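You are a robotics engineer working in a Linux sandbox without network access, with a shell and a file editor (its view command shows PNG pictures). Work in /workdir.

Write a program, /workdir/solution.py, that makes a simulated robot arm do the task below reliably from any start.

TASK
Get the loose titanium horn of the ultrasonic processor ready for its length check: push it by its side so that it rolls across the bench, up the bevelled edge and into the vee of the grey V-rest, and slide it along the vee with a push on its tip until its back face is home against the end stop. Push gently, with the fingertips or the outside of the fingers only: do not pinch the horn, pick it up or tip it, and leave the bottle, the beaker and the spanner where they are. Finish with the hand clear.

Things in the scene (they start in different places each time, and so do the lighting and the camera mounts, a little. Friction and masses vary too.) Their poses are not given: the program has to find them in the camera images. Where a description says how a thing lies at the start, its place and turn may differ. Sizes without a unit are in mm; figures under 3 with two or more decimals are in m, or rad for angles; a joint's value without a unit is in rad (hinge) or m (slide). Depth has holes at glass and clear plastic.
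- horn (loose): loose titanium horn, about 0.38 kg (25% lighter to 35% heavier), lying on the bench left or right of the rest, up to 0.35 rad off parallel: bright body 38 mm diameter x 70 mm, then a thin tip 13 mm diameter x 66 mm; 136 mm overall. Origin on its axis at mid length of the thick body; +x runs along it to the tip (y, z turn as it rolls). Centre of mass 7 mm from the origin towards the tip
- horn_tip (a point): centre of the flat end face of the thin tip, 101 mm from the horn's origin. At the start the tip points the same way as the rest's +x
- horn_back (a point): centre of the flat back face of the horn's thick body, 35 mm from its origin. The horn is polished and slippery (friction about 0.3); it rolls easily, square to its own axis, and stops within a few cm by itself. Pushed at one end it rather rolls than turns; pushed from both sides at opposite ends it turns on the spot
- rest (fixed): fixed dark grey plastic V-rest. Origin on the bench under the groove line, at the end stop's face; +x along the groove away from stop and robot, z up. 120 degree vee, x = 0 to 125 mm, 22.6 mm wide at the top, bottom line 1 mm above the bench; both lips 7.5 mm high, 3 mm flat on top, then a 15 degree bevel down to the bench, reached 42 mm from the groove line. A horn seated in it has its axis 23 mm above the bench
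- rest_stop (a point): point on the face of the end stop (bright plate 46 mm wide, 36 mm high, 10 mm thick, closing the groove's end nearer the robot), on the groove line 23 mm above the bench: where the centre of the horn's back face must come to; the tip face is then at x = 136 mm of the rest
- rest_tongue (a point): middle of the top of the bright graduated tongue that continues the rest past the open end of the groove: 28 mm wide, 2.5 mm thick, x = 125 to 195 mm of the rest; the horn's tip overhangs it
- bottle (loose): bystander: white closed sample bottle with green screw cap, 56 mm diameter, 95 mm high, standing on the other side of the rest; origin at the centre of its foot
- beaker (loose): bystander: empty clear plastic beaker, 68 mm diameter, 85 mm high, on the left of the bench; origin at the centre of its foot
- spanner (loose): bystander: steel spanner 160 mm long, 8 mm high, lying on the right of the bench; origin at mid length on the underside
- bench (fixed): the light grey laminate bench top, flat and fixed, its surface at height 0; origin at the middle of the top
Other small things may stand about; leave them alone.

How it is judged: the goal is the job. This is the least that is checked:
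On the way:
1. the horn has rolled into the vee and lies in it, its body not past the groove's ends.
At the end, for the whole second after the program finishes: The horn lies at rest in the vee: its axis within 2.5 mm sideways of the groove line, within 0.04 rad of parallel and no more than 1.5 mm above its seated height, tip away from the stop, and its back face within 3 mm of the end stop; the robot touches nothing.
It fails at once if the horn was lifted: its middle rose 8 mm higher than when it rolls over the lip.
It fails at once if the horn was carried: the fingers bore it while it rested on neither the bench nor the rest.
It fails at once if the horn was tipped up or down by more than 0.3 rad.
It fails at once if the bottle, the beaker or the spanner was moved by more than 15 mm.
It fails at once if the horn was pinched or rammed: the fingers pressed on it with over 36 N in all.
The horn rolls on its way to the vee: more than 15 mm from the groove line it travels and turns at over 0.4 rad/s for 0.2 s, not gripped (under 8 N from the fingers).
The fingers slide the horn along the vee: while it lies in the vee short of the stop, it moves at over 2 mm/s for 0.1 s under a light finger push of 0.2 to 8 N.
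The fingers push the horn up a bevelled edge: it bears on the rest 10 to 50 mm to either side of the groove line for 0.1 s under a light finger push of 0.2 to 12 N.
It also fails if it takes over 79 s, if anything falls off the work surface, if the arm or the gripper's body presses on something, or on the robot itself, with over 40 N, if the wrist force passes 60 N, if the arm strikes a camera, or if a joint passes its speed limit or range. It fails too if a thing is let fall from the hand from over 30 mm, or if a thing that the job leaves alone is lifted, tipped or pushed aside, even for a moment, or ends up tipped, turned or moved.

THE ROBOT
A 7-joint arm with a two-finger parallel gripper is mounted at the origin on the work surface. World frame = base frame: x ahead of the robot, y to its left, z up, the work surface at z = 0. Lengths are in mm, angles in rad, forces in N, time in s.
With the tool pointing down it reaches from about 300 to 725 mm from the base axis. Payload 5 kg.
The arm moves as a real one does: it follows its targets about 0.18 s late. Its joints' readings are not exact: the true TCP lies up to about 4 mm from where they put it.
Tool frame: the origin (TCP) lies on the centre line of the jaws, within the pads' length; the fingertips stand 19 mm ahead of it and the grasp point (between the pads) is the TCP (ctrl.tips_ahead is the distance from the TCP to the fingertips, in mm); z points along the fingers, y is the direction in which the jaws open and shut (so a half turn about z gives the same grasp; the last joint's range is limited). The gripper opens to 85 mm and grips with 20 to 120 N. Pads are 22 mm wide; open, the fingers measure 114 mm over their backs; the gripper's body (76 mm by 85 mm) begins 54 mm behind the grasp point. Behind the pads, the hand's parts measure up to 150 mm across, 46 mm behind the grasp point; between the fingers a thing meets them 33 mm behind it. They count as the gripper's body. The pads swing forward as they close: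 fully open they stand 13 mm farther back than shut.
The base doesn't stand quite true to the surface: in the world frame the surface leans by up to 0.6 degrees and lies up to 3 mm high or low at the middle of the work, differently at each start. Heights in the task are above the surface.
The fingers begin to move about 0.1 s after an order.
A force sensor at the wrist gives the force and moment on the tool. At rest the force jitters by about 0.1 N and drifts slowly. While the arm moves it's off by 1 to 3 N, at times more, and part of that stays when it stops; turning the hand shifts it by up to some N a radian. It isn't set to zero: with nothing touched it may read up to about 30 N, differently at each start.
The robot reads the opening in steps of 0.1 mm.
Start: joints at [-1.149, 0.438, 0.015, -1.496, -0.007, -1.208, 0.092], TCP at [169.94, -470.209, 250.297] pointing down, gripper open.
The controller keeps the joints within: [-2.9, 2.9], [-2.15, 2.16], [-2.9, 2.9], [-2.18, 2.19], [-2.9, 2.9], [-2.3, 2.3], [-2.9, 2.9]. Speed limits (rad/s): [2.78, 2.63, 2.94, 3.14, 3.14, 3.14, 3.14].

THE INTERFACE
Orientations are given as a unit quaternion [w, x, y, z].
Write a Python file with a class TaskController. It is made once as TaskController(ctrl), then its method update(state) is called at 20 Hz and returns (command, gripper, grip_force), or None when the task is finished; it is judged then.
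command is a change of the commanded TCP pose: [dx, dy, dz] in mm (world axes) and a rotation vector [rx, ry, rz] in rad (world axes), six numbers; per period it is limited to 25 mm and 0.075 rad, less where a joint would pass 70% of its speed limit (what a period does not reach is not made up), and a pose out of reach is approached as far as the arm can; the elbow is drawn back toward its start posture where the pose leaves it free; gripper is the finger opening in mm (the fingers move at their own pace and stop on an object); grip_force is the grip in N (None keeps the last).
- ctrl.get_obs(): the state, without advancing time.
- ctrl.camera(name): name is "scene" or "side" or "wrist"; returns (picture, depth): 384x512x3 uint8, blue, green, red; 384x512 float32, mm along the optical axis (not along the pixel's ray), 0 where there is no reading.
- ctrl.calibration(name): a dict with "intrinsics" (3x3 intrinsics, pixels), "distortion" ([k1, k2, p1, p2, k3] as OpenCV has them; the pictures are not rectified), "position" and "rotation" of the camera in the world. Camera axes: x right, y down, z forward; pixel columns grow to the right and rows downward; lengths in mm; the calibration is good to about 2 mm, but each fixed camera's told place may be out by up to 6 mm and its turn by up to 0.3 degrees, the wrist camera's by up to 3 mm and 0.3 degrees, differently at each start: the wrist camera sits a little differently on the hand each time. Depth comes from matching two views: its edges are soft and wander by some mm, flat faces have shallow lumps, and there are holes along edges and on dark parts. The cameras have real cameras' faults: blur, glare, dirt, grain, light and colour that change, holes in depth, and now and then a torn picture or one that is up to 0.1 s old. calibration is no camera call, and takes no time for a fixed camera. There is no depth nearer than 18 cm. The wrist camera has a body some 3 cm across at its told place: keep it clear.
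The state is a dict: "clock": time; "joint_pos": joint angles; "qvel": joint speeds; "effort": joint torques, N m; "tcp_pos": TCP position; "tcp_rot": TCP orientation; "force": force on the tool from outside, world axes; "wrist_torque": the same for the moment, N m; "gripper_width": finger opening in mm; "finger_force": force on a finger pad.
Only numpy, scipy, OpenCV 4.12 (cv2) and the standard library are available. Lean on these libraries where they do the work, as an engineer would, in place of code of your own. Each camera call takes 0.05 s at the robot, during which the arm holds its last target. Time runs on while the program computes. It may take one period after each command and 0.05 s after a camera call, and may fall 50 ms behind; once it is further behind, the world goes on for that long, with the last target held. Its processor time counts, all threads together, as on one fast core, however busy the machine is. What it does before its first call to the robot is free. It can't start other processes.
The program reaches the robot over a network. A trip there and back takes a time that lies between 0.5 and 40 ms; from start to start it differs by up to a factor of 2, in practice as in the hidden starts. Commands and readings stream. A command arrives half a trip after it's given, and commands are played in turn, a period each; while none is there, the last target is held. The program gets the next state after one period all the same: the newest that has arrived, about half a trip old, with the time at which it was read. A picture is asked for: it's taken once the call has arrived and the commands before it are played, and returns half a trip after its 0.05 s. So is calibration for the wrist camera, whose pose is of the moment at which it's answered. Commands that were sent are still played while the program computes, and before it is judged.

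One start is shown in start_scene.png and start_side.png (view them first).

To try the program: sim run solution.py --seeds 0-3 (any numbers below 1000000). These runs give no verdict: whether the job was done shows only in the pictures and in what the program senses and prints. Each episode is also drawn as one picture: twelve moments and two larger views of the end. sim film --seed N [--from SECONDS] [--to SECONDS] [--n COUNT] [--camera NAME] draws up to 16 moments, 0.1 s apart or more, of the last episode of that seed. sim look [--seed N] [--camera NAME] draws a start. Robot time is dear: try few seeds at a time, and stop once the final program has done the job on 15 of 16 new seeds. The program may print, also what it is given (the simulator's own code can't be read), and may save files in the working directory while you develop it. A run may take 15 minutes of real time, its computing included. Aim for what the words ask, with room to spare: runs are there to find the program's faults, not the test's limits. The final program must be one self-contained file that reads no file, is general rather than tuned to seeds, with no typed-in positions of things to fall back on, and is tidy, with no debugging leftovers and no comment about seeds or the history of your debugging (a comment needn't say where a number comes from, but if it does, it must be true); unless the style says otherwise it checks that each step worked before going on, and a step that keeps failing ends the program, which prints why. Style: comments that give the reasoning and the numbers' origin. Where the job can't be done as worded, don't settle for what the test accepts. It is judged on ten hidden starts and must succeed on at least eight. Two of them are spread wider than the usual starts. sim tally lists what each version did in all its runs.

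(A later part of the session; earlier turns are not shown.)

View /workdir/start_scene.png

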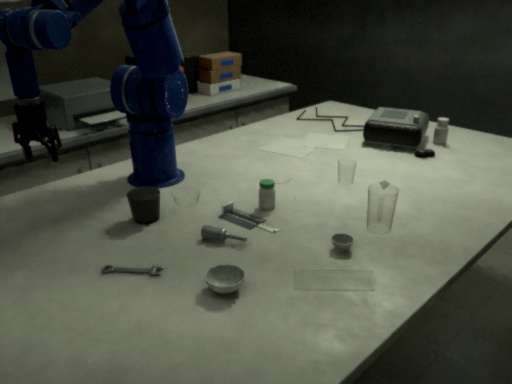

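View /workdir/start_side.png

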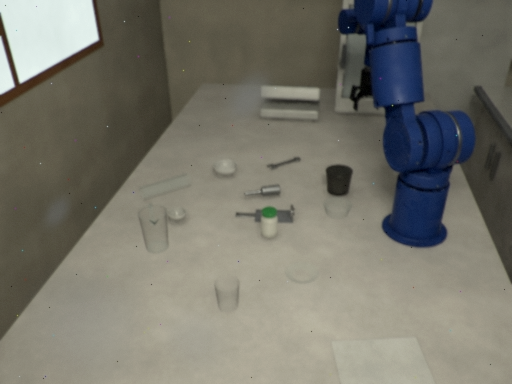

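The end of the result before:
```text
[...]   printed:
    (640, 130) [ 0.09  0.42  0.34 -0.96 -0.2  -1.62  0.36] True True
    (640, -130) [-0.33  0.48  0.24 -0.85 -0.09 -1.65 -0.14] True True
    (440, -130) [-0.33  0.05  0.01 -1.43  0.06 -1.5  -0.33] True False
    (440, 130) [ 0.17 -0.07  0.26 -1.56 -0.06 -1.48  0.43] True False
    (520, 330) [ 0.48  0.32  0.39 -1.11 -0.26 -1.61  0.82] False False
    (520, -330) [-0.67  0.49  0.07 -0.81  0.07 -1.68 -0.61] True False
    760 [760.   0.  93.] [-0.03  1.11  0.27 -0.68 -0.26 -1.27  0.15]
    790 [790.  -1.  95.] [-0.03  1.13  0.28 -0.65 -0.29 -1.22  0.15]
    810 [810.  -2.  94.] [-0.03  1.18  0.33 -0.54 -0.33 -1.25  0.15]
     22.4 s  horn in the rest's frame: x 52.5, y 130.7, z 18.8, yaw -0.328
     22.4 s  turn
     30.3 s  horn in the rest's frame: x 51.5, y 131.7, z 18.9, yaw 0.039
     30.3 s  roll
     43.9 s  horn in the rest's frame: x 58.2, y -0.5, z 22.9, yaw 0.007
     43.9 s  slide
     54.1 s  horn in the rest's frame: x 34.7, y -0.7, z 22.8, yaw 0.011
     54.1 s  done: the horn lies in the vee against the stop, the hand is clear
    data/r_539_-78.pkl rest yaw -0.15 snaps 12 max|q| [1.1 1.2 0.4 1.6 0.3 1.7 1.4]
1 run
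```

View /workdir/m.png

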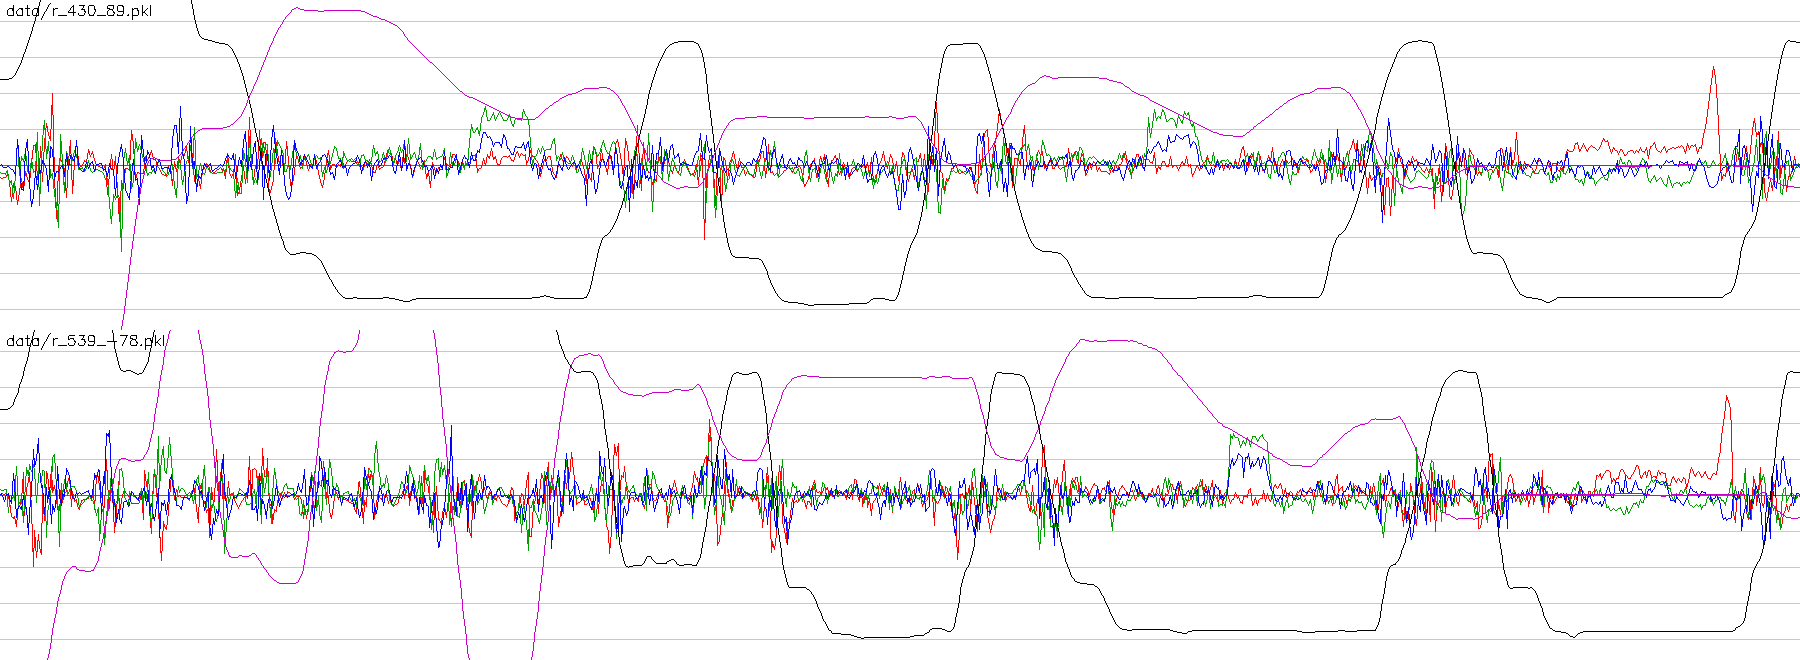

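```bash
cd /workdir; sim run solution.py --seeds 100-107 > a.txt; grep -v drawn a.txt
```

```text
seed 100: ran (37.49 s, 0.2 s of it while the program computed)
  peaks (forces smoothed over 0.04 s; joint_speed as a share of its limit): {'wrist_N': 6.46, 'joint_speed': 0.36}
  printed:
      4.1 s  horn in the rest's frame: x 80.1, y 148.0, z 18.7, yaw 0.286
      4.1 s  turn
     12.0 s  horn in the rest's frame: x 80.2, y 148.2, z 18.7, yaw -0.046
     12.0 s  roll
     25.9 s  horn in the rest's frame: x 72.1, y 0.1, z 22.7, yaw 0.013
     25.9 s  slide
     36.0 s  horn in the rest's frame: x 34.1, y 0.4, z 22.6, yaw 0.000
     36.0 s  done: the horn lies in the vee against the stop, the hand is clear
seed 101: ran (36.88 s, 0.12 s of it while the program computed)
  peaks (forces smoothed over 0.04 s; joint_speed as a share of its limit): {'wrist_N': 6.11, 'joint_speed': 0.36}
  printed:
      4.0 s  horn in the rest's frame: x 79.8, y -161.3, z 18.5, yaw -0.096
      4.0 s  turn
     11.3 s  horn in the rest's frame: x 79.9, y -160.7, z 18.5, yaw 0.056
     11.3 s  roll
     25.4 s  horn in the rest's frame: x 69.5, y -0.1, z 22.4, yaw -0.004
     25.4 s  slide
     35.5 s  horn in the rest's frame: x 33.9, y 0.2, z 22.5, yaw -0.011
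     35.5 s  done: the horn lies in the vee against the stop, the hand is clear
seed 102: ran (31.0 s, 0.12 s of it while the program computed)
  peaks (forces smoothed over 0.04 s; joint_speed as a share of its limit): {'wrist_N': 6.28, 'joint_speed': 0.36}
  printed:
      3.9 s  horn in the rest's frame: x 80.7, y -160.7, z 18.7, yaw 0.053
      3.9 s  roll
     18.1 s  horn in the rest's frame: x 71.2, y -0.5, z 22.6, yaw 0.007
     18.1 s  slide
     29.6 s  horn in the rest's frame: x 34.1, y -0.3, z 22.6, yaw 0.002
     29.6 s  done: the horn lies in the vee against the stop, the hand is clear
seed 103: ran (35.63 s, 0.12 s of it while the program computed)
  peaks (forces smoothed over 0.04 s; joint_speed as a share of its limit): {'wrist_N': 6.31, 'joint_speed': 0.33}
  printed:
      4.0 s  horn in the rest's frame: x 76.1, y 107.7, z 18.6, yaw 0.118
      4.0 s  turn
     11.3 s  horn in the rest's frame: x 76.0, y 105.1, z 18.5, yaw -0.047
     11.3 s  roll
     24.3 s  horn in the rest's frame: x 71.2, y -0.0, z 22.5, yaw 0.005
     24.3 s  slide
     34.2 s  horn in the rest's frame: x 36.2, y 0.1, z 22.5, yaw -0.002
     34.2 s  done: the horn lies in the vee against the stop, the hand is clear
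seed 104: ran (29.99 s, 0.06 s of it while the program computed)
  peaks (forces smoothed over 0.04 s; joint_speed as a share of its limit): {'wrist_N': 6.36, 'joint_speed': 0.36}
  printed:
      5.4 s  horn in the rest's frame: x 61.4, y 160.5, z 18.8, yaw -0.066
      5.4 s  roll
     19.5 s  horn in the rest's frame: x 50.7, y 0.1, z 22.6, yaw 0.001
     19.5 s  slide
     28.6 s  horn in the rest's frame: x 35.1, y 0.4, z 22.6, yaw -0.002
     28.6 s  done: the horn lies in the vee against the stop, the hand is clear
seed 105: ran (29.97 s, 0.17 s of it while the program computed)
  peaks (forces smoothed over 0.04 s; joint_speed as a share of its limit): {'wrist_N': 6.97, 'joint_speed': 0.38}
  printed:
      3.8 s  horn in the rest's frame: x 68.6, y -157.4, z 18.9, yaw 0.025
      3.8 s  roll
     18.0 s  horn in the rest's frame: x 64.3, y -0.1, z 22.8, yaw 0.000
     18.0 s  slide
     28.6 s  horn in the rest's frame: x 36.0, y 0.3, z 22.8, yaw -0.004
     28.6 s  done: the horn lies in the vee against the stop, the hand is clear
seed 106: ran (36.56 s, 0.16 s of it while the program computed)
  peaks (forces smoothed over 0.04 s; joint_speed as a share of its limit): {'wrist_N': 6.75, 'joint_speed': 0.35}
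  printed:
      3.8 s  horn in the rest's frame: x 79.5, y 110.3, z 18.6, yaw -0.218
      3.8 s  turn
     11.2 s  horn in the rest's frame: x 79.6, y 112.8, z 18.5, yaw -0.064
     11.2 s  roll
     24.1 s  horn in the rest's frame: x 71.9, y -0.3, z 22.5, yaw 0.007
     24.1 s  slide
     35.1 s  horn in the rest's frame: x 33.9, y -0.1, z 22.5, yaw 0.000
     35.1 s  done: the horn lies in the vee against the stop, the hand is clear
seed 107: ran (36.89 s, 0.23 s of it while the program computed)
  peaks (forces smoothed over 0.04 s; joint_speed as a share of its limit): {'wrist_N': 7.16, 'joint_speed': 0.37}
  printed:
      4.1 s  horn in the rest's frame: x 55.5, y -114.9, z 18.6, yaw 0.345
      4.1 s  turn
     11.9 s  horn in the rest's frame: x 54.4, y -111.8, z 18.6, yaw -0.031
     11.9 s  roll
     25.1 s  horn in the rest's frame: x 57.5, y -0.3, z 22.6, yaw 0.002
     25.1 s  slide
     35.4 s  horn in the rest's frame: x 34.0, y -0.2, z 22.5, yaw 0.001
     35.4 s  done: the horn lies in the vee against the stop, the hand is clear
8 run
```

```bash
cd /workdir; sim run solution.py --seeds 108-115 > b.txt; grep -v drawn b.txt; python3 - <<'E'
import re,cv2,numpy as np
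f=re.findall(r'/workdir/pics/\S+png',open('a.txt').read()+open('b.txt').read())
ims=[cv2.imread(p) for p in f]
E=[cv2.resize(i[675:,:600],(480,360)) for i in ims]
cv2.imwrite('m.png',np.vstack([np.hstack(E[k:k+4]) for k in range(0,16,4)]))
E=[cv2.resize(np.hstack([i[70:200,50:280],i[520:650,950:1180]]),None,fx=2,fy=2) for i in ims]
cv2.imwrite('m2.png',np.vstack([np.hstack(E[k:k+2]) for k in range(0,16,2)]))
E
sim tally
```

View /workdir/m.png

View /workdir/m2.png

```text
seed 108: ran (36.19 s, 0.13 s of it while the program computed)
  peaks (forces smoothed over 0.04 s; joint_speed as a share of its limit): {'wrist_N': 6.62, 'joint_speed': 0.35}
  printed:
      4.0 s  horn in the rest's frame: x 63.5, y -131.1, z 18.7, yaw 0.282
      4.0 s  turn
     11.5 s  horn in the rest's frame: x 63.3, y -132.3, z 18.6, yaw 0.019
     11.5 s  roll
     25.1 s  horn in the rest's frame: x 61.2, y -0.1, z 22.6, yaw 0.001
     25.1 s  slide
     34.8 s  horn in the rest's frame: x 35.6, y 0.1, z 22.6, yaw -0.003
     34.8 s  done: the horn lies in the vee against the stop, the hand is clear
seed 109: ran (29.22 s, 0.12 s of it while the program computed)
  peaks (forces smoothed over 0.04 s; joint_speed as a share of its limit): {'wrist_N': 5.83, 'joint_speed': 0.34}
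  printed:
      4.0 s  horn in the rest's frame: x 69.0, y 116.2, z 18.9, yaw -0.003
      4.0 s  roll
     17.3 s  horn in the rest's frame: x 68.1, y 0.6, z 22.9, yaw -0.003
     17.3 s  slide
     27.8 s  horn in the rest's frame: x 34.6, y 0.3, z 22.9, yaw 0.002
     27.8 s  done: the horn lies in the vee against the stop, the hand is clear
seed 110: ran (37.95 s, 0.11 s of it while the program computed)
  peaks (forces smoothed over 0.04 s; joint_speed as a share of its limit): {'wrist_N': 6.47, 'joint_speed': 0.34}
  printed:
      5.4 s  horn in the rest's frame: x 57.8, y 170.3, z 19.0, yaw 0.137
      5.4 s  turn
     12.7 s  horn in the rest's frame: x 57.3, y 170.0, z 18.9, yaw 0.033
     12.7 s  roll
     27.2 s  horn in the rest's frame: x 63.3, y -0.4, z 22.8, yaw -0.007
     27.2 s  slide
     36.5 s  horn in the rest's frame: x 35.2, y -0.0, z 22.8, yaw -0.003
     36.5 s  done: the horn lies in the vee against the stop, the hand is clear
seed 111: ran (36.67 s, 0.16 s of it while the program computed)
  peaks (forces smoothed over 0.04 s; joint_speed as a share of its limit): {'wrist_N': 6.16, 'joint_speed': 0.32}
  printed:
      3.9 s  horn in the rest's frame: x 72.9, y 108.5, z 18.7, yaw 0.328
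      3.9 s  turn
     11.7 s  horn in the rest's frame: x 72.1, y 110.5, z 18.6, yaw -0.028
     11.7 s  roll
     24.8 s  horn in the rest's frame: x 69.3, y 0.1, z 22.4, yaw 0.004
     24.8 s  slide
     35.3 s  horn in the rest's frame: x 35.2, y -0.1, z 22.5, yaw 0.003
     35.3 s  done: the horn lies in the vee against the stop, the hand is clear
seed 112: ran (38.24 s)
  peaks (forces smoothed over 0.04 s; joint_speed as a share of its limit): {'wrist_N': 6.55, 'joint_speed': 0.37}
  printed:
      5.4 s  horn in the rest's frame: x 53.1, y 139.6, z 18.7, yaw -0.164
      5.4 s  turn
     12.9 s  horn in the rest's frame: x 52.4, y 136.6, z 18.7, yaw 0.046
     12.9 s  roll
     26.8 s  horn in the rest's frame: x 59.0, y 0.0, z 22.6, yaw 0.001
     26.8 s  slide
     36.8 s  horn in the rest's frame: x 34.4, y 0.2, z 22.5, yaw 0.002
     36.8 s  done: the horn lies in the vee against the stop, the hand is clear
seed 113: ran (37.45 s, 0.17 s of it while the program computed)
  peaks (forces smoothed over 0.04 s; joint_speed as a share of its limit): {'wrist_N': 6.29, 'joint_speed': 0.39}
  printed:
      3.8 s  horn in the rest's frame: x 52.2, y -123.7, z 18.7, yaw -0.225
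      3.8 s  turn
     11.1 s  horn in the rest's frame: x 52.7, y -125.1, z 18.8, yaw -0.054
     11.1 s  roll
     24.8 s  horn in the rest's frame: x 60.7, y -0.1, z 22.7, yaw 0.002
     24.8 s  slide
     36.0 s  horn in the rest's frame: x 35.1, y 0.1, z 22.6, yaw 0.001
     36.0 s  done: the horn lies in the vee against the stop, the hand is clear
seed 114: ran (30.08 s, 0.1 s of it while the program computed)
  peaks (forces smoothed over 0.04 s; joint_speed as a share of its limit): {'wrist_N': 6.48, 'joint_speed': 0.33}
  printed:
      4.0 s  horn in the rest's frame: x 68.0, y 151.9, z 18.8, yaw 0.011
      4.0 s  roll
     18.1 s  horn in the rest's frame: x 70.8, y 0.1, z 22.7, yaw 0.004
     18.1 s  slide
     28.7 s  horn in the rest's frame: x 34.7, y 0.1, z 22.6, yaw -0.002
     28.7 s  done: the horn lies in the vee against the stop, the hand is clear
seed 115: ran (31.1 s, 0.17 s of it while the program computed)
  peaks (forces smoothed over 0.04 s; joint_speed as a share of its limit): {'wrist_N': 6.43, 'joint_speed': 0.39}
  printed:
      3.9 s  horn in the rest's frame: x 57.1, y -145.8, z 18.7, yaw -0.061
      3.9 s  roll
     18.0 s  horn in the rest's frame: x 65.0, y -0.1, z 22.6, yaw 0.001
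     18.0 s  slide
     29.7 s  horn in the rest's frame: x 34.8, y -0.0, z 22.6, yaw -0.002
     29.7 s  done: the horn lies in the vee against the stop, the hand is clear
8 run
version 1, probe.py: 1 runs, on seeds 1; peak wrist force 0 N, highest fall 0 mm, largest shift of a thing to be left alone 0 mm
version 2, probe.py: 6 runs, on seeds 0-5; peak wrist force 1 N, highest fall 0 mm, largest shift of a thing to be left alone 0 mm
version 3, p2.py: 3 runs, on seeds 6-8; peak wrist force 15 N, highest fall 0 mm, largest shift of a thing to be left alone 4 mm
version 4, dev.py: 2 runs, on seeds 0-1; peak wrist force 6 N, highest fall 0 mm, largest shift of a thing to be left alone 0 mm
version 5, dev.py: 8 runs, on seeds 2-9; peak wrist force 8 N, highest fall 0 mm, largest shift of a thing to be left alone 0 mm
version 6, dev.py: 4 runs, on seeds 3,5,8-9; peak wrist force 7 N, highest fall 0 mm, largest shift of a thing to be left alone 15 mm
version 7, dev.py: 1 runs, on seeds 8; peak wrist force 6 N, highest fall 0 mm, largest shift of a thing to be left alone 0 mm
version 8, dev.py: 1 runs, on seeds 5; peak wrist force 6 N, highest fall 0 mm, largest shift of a thing to be left alone 0 mm
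version 9, solution.py as it stands: 16 runs, on seeds 100-115; peak wrist force 7 N, highest fall 0 mm, largest shift of a thing to be left alone 0 mm
```

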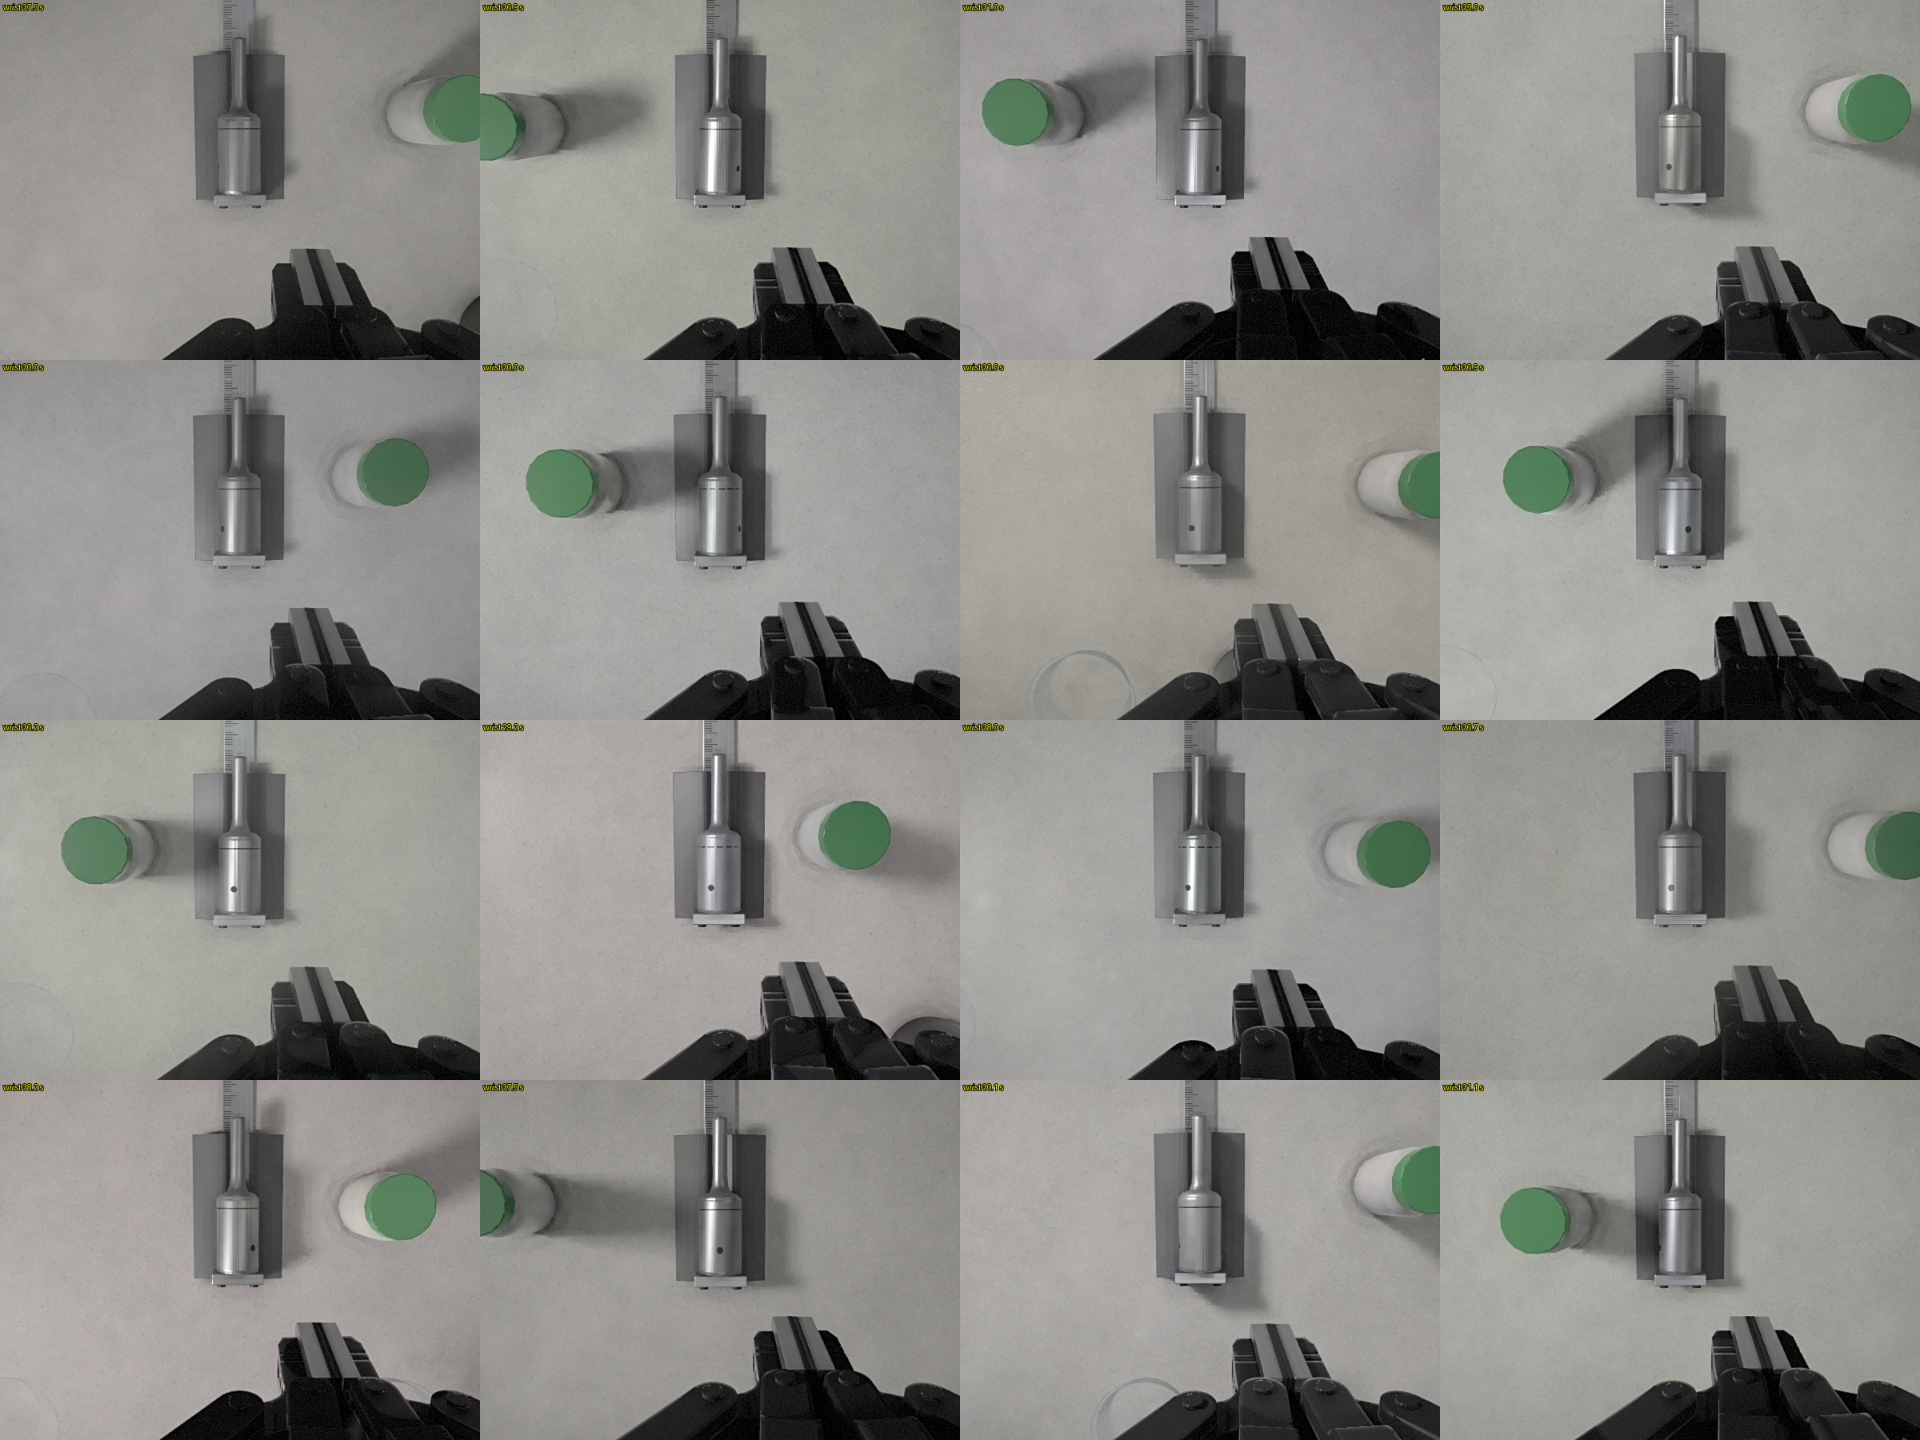

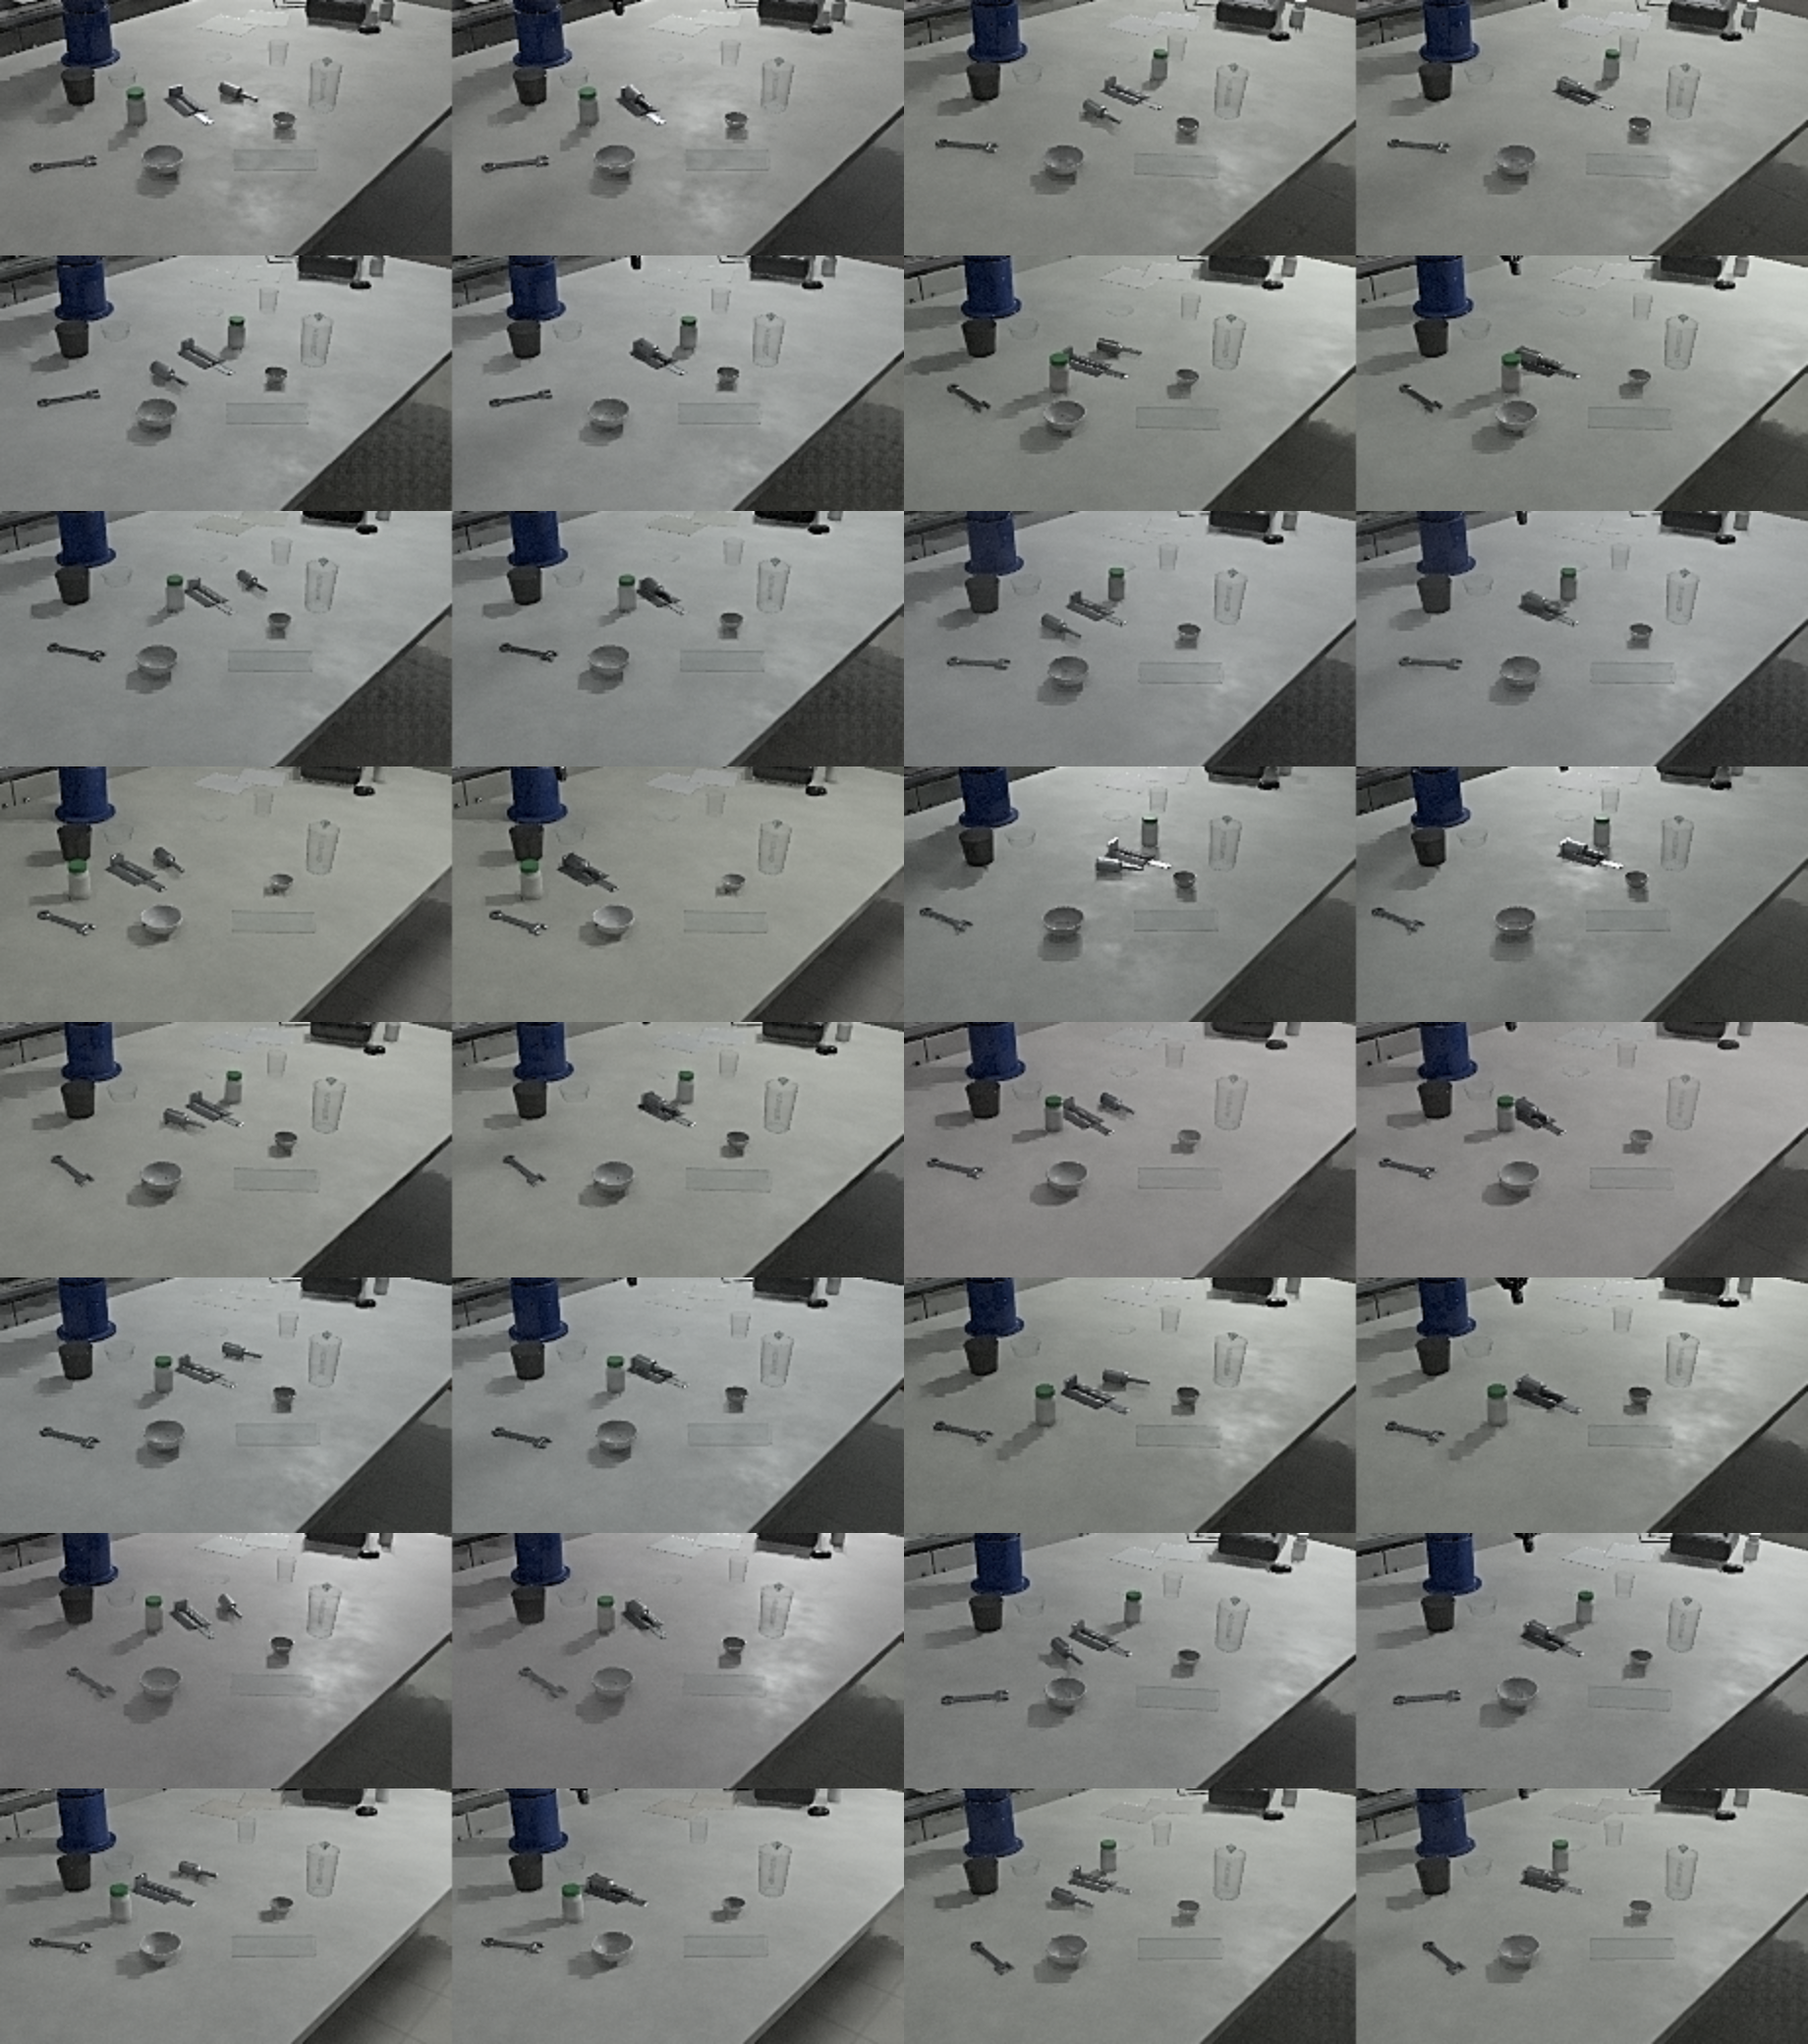

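```bash
cd /workdir; ls -tr pics | grep film | tail -24 | head -8; python3 - <<'E'
import glob,os,cv2,numpy as np
f=sorted(glob.glob('pics/film_*'),key=os.path.getmtime)[-22:-18]; print(f)
rows=[]
for p in f:
    i=cv2.imread(p); a=i[70:180,40:250]; b=i[520:630,940:1150]
    rows.append(cv2.resize(np.hstack([a,b,cv2.absdiff(a,b)*3]),None,fx=3,fy=3,interpolation=cv2.INTER_CUBIC))
cv2.imwrite('m.png',np.vstack(rows))
E
```

View /workdir/m.png

```text
film_20_8.png
film_20_9.png
film_21_3.png
film_23_8.png
film_23_9.png
film_24_5.png
film_25_8.png
film_26_5.png
['pics/film_21_3.png', 'pics/film_23_8.png', 'pics/film_23_9.png', 'pics/film_24_5.png']
```

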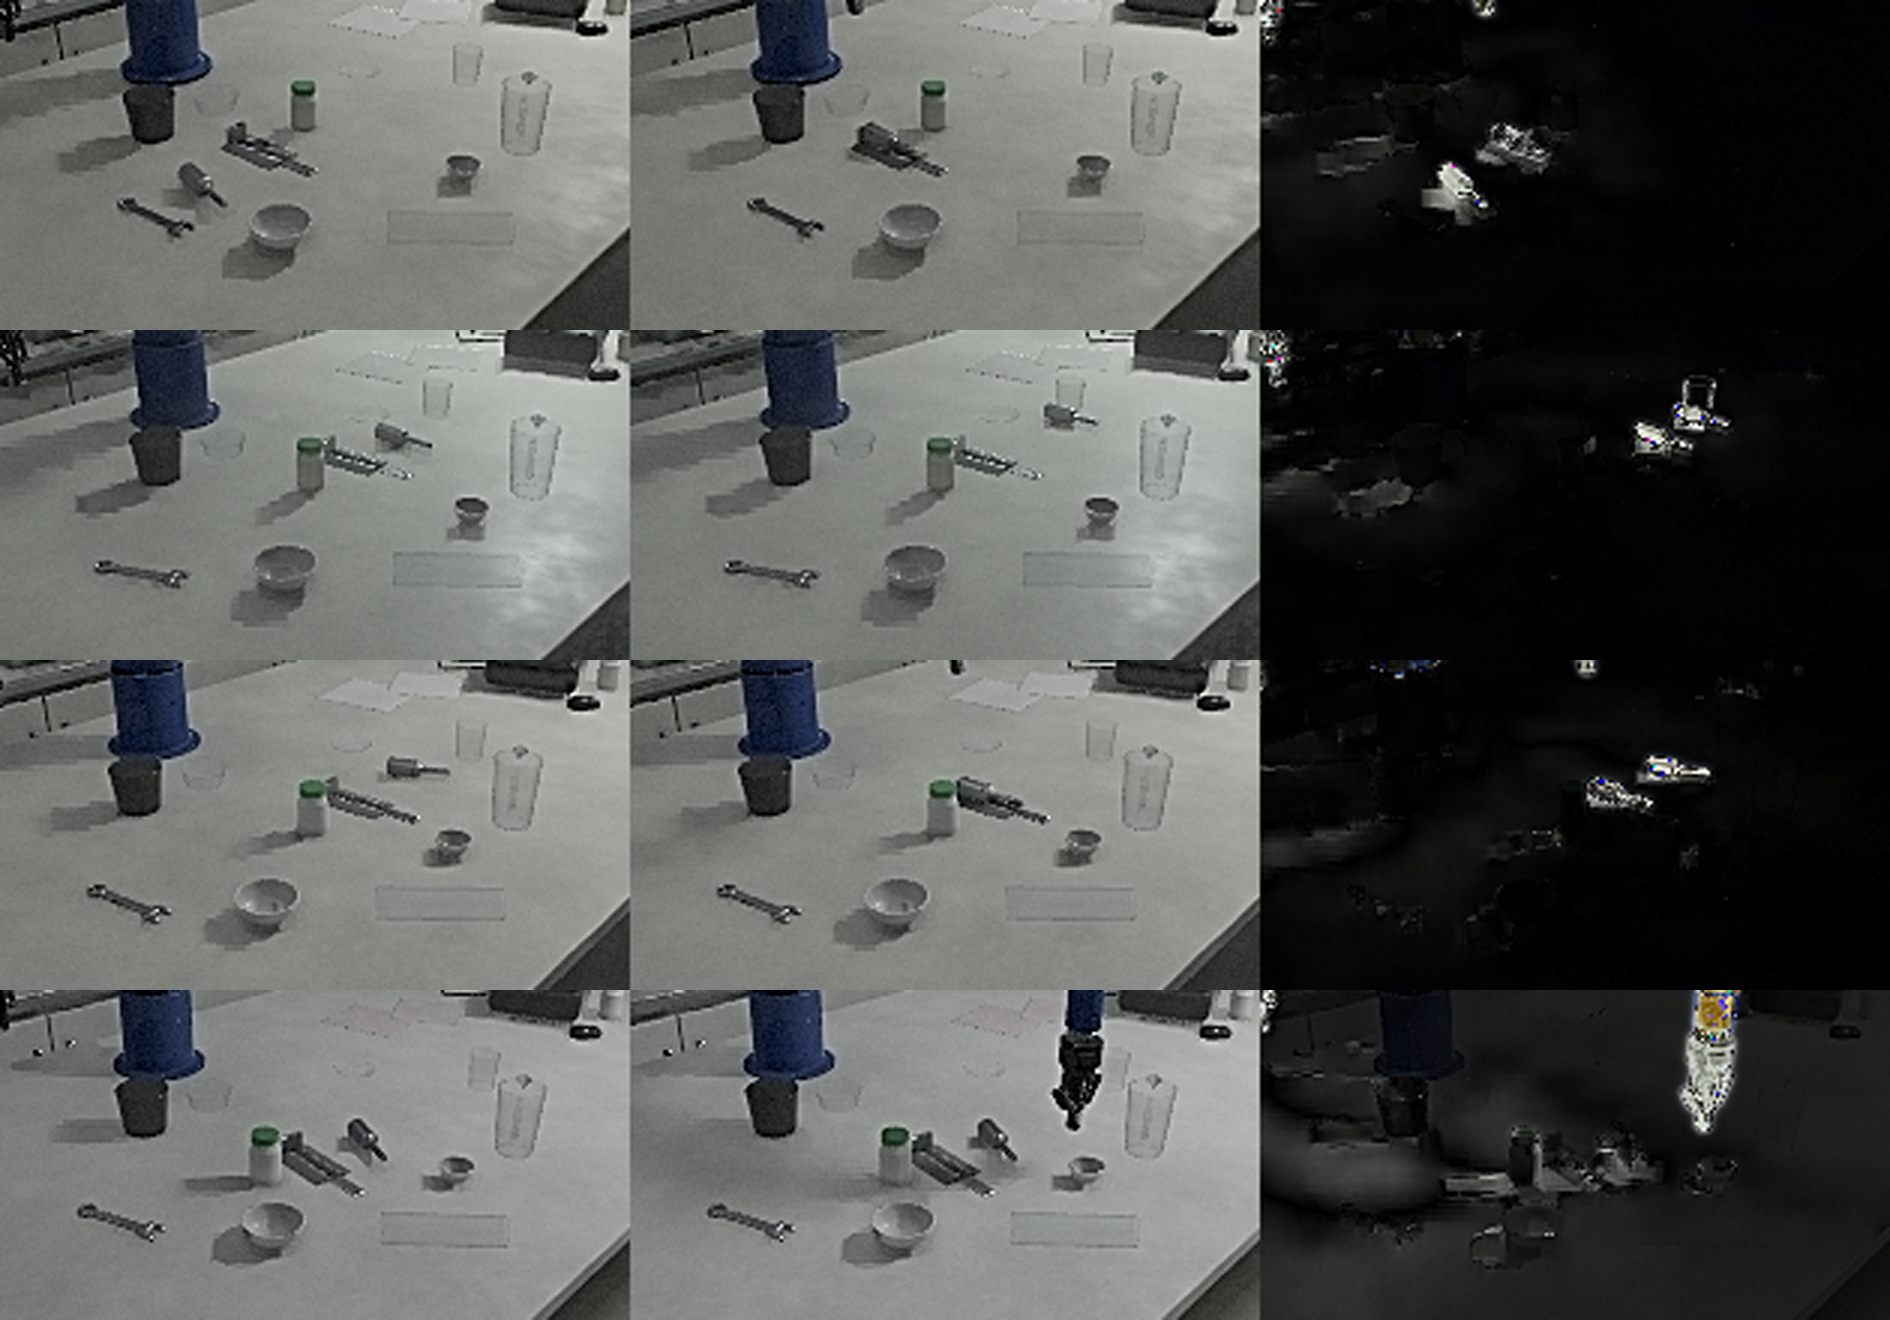

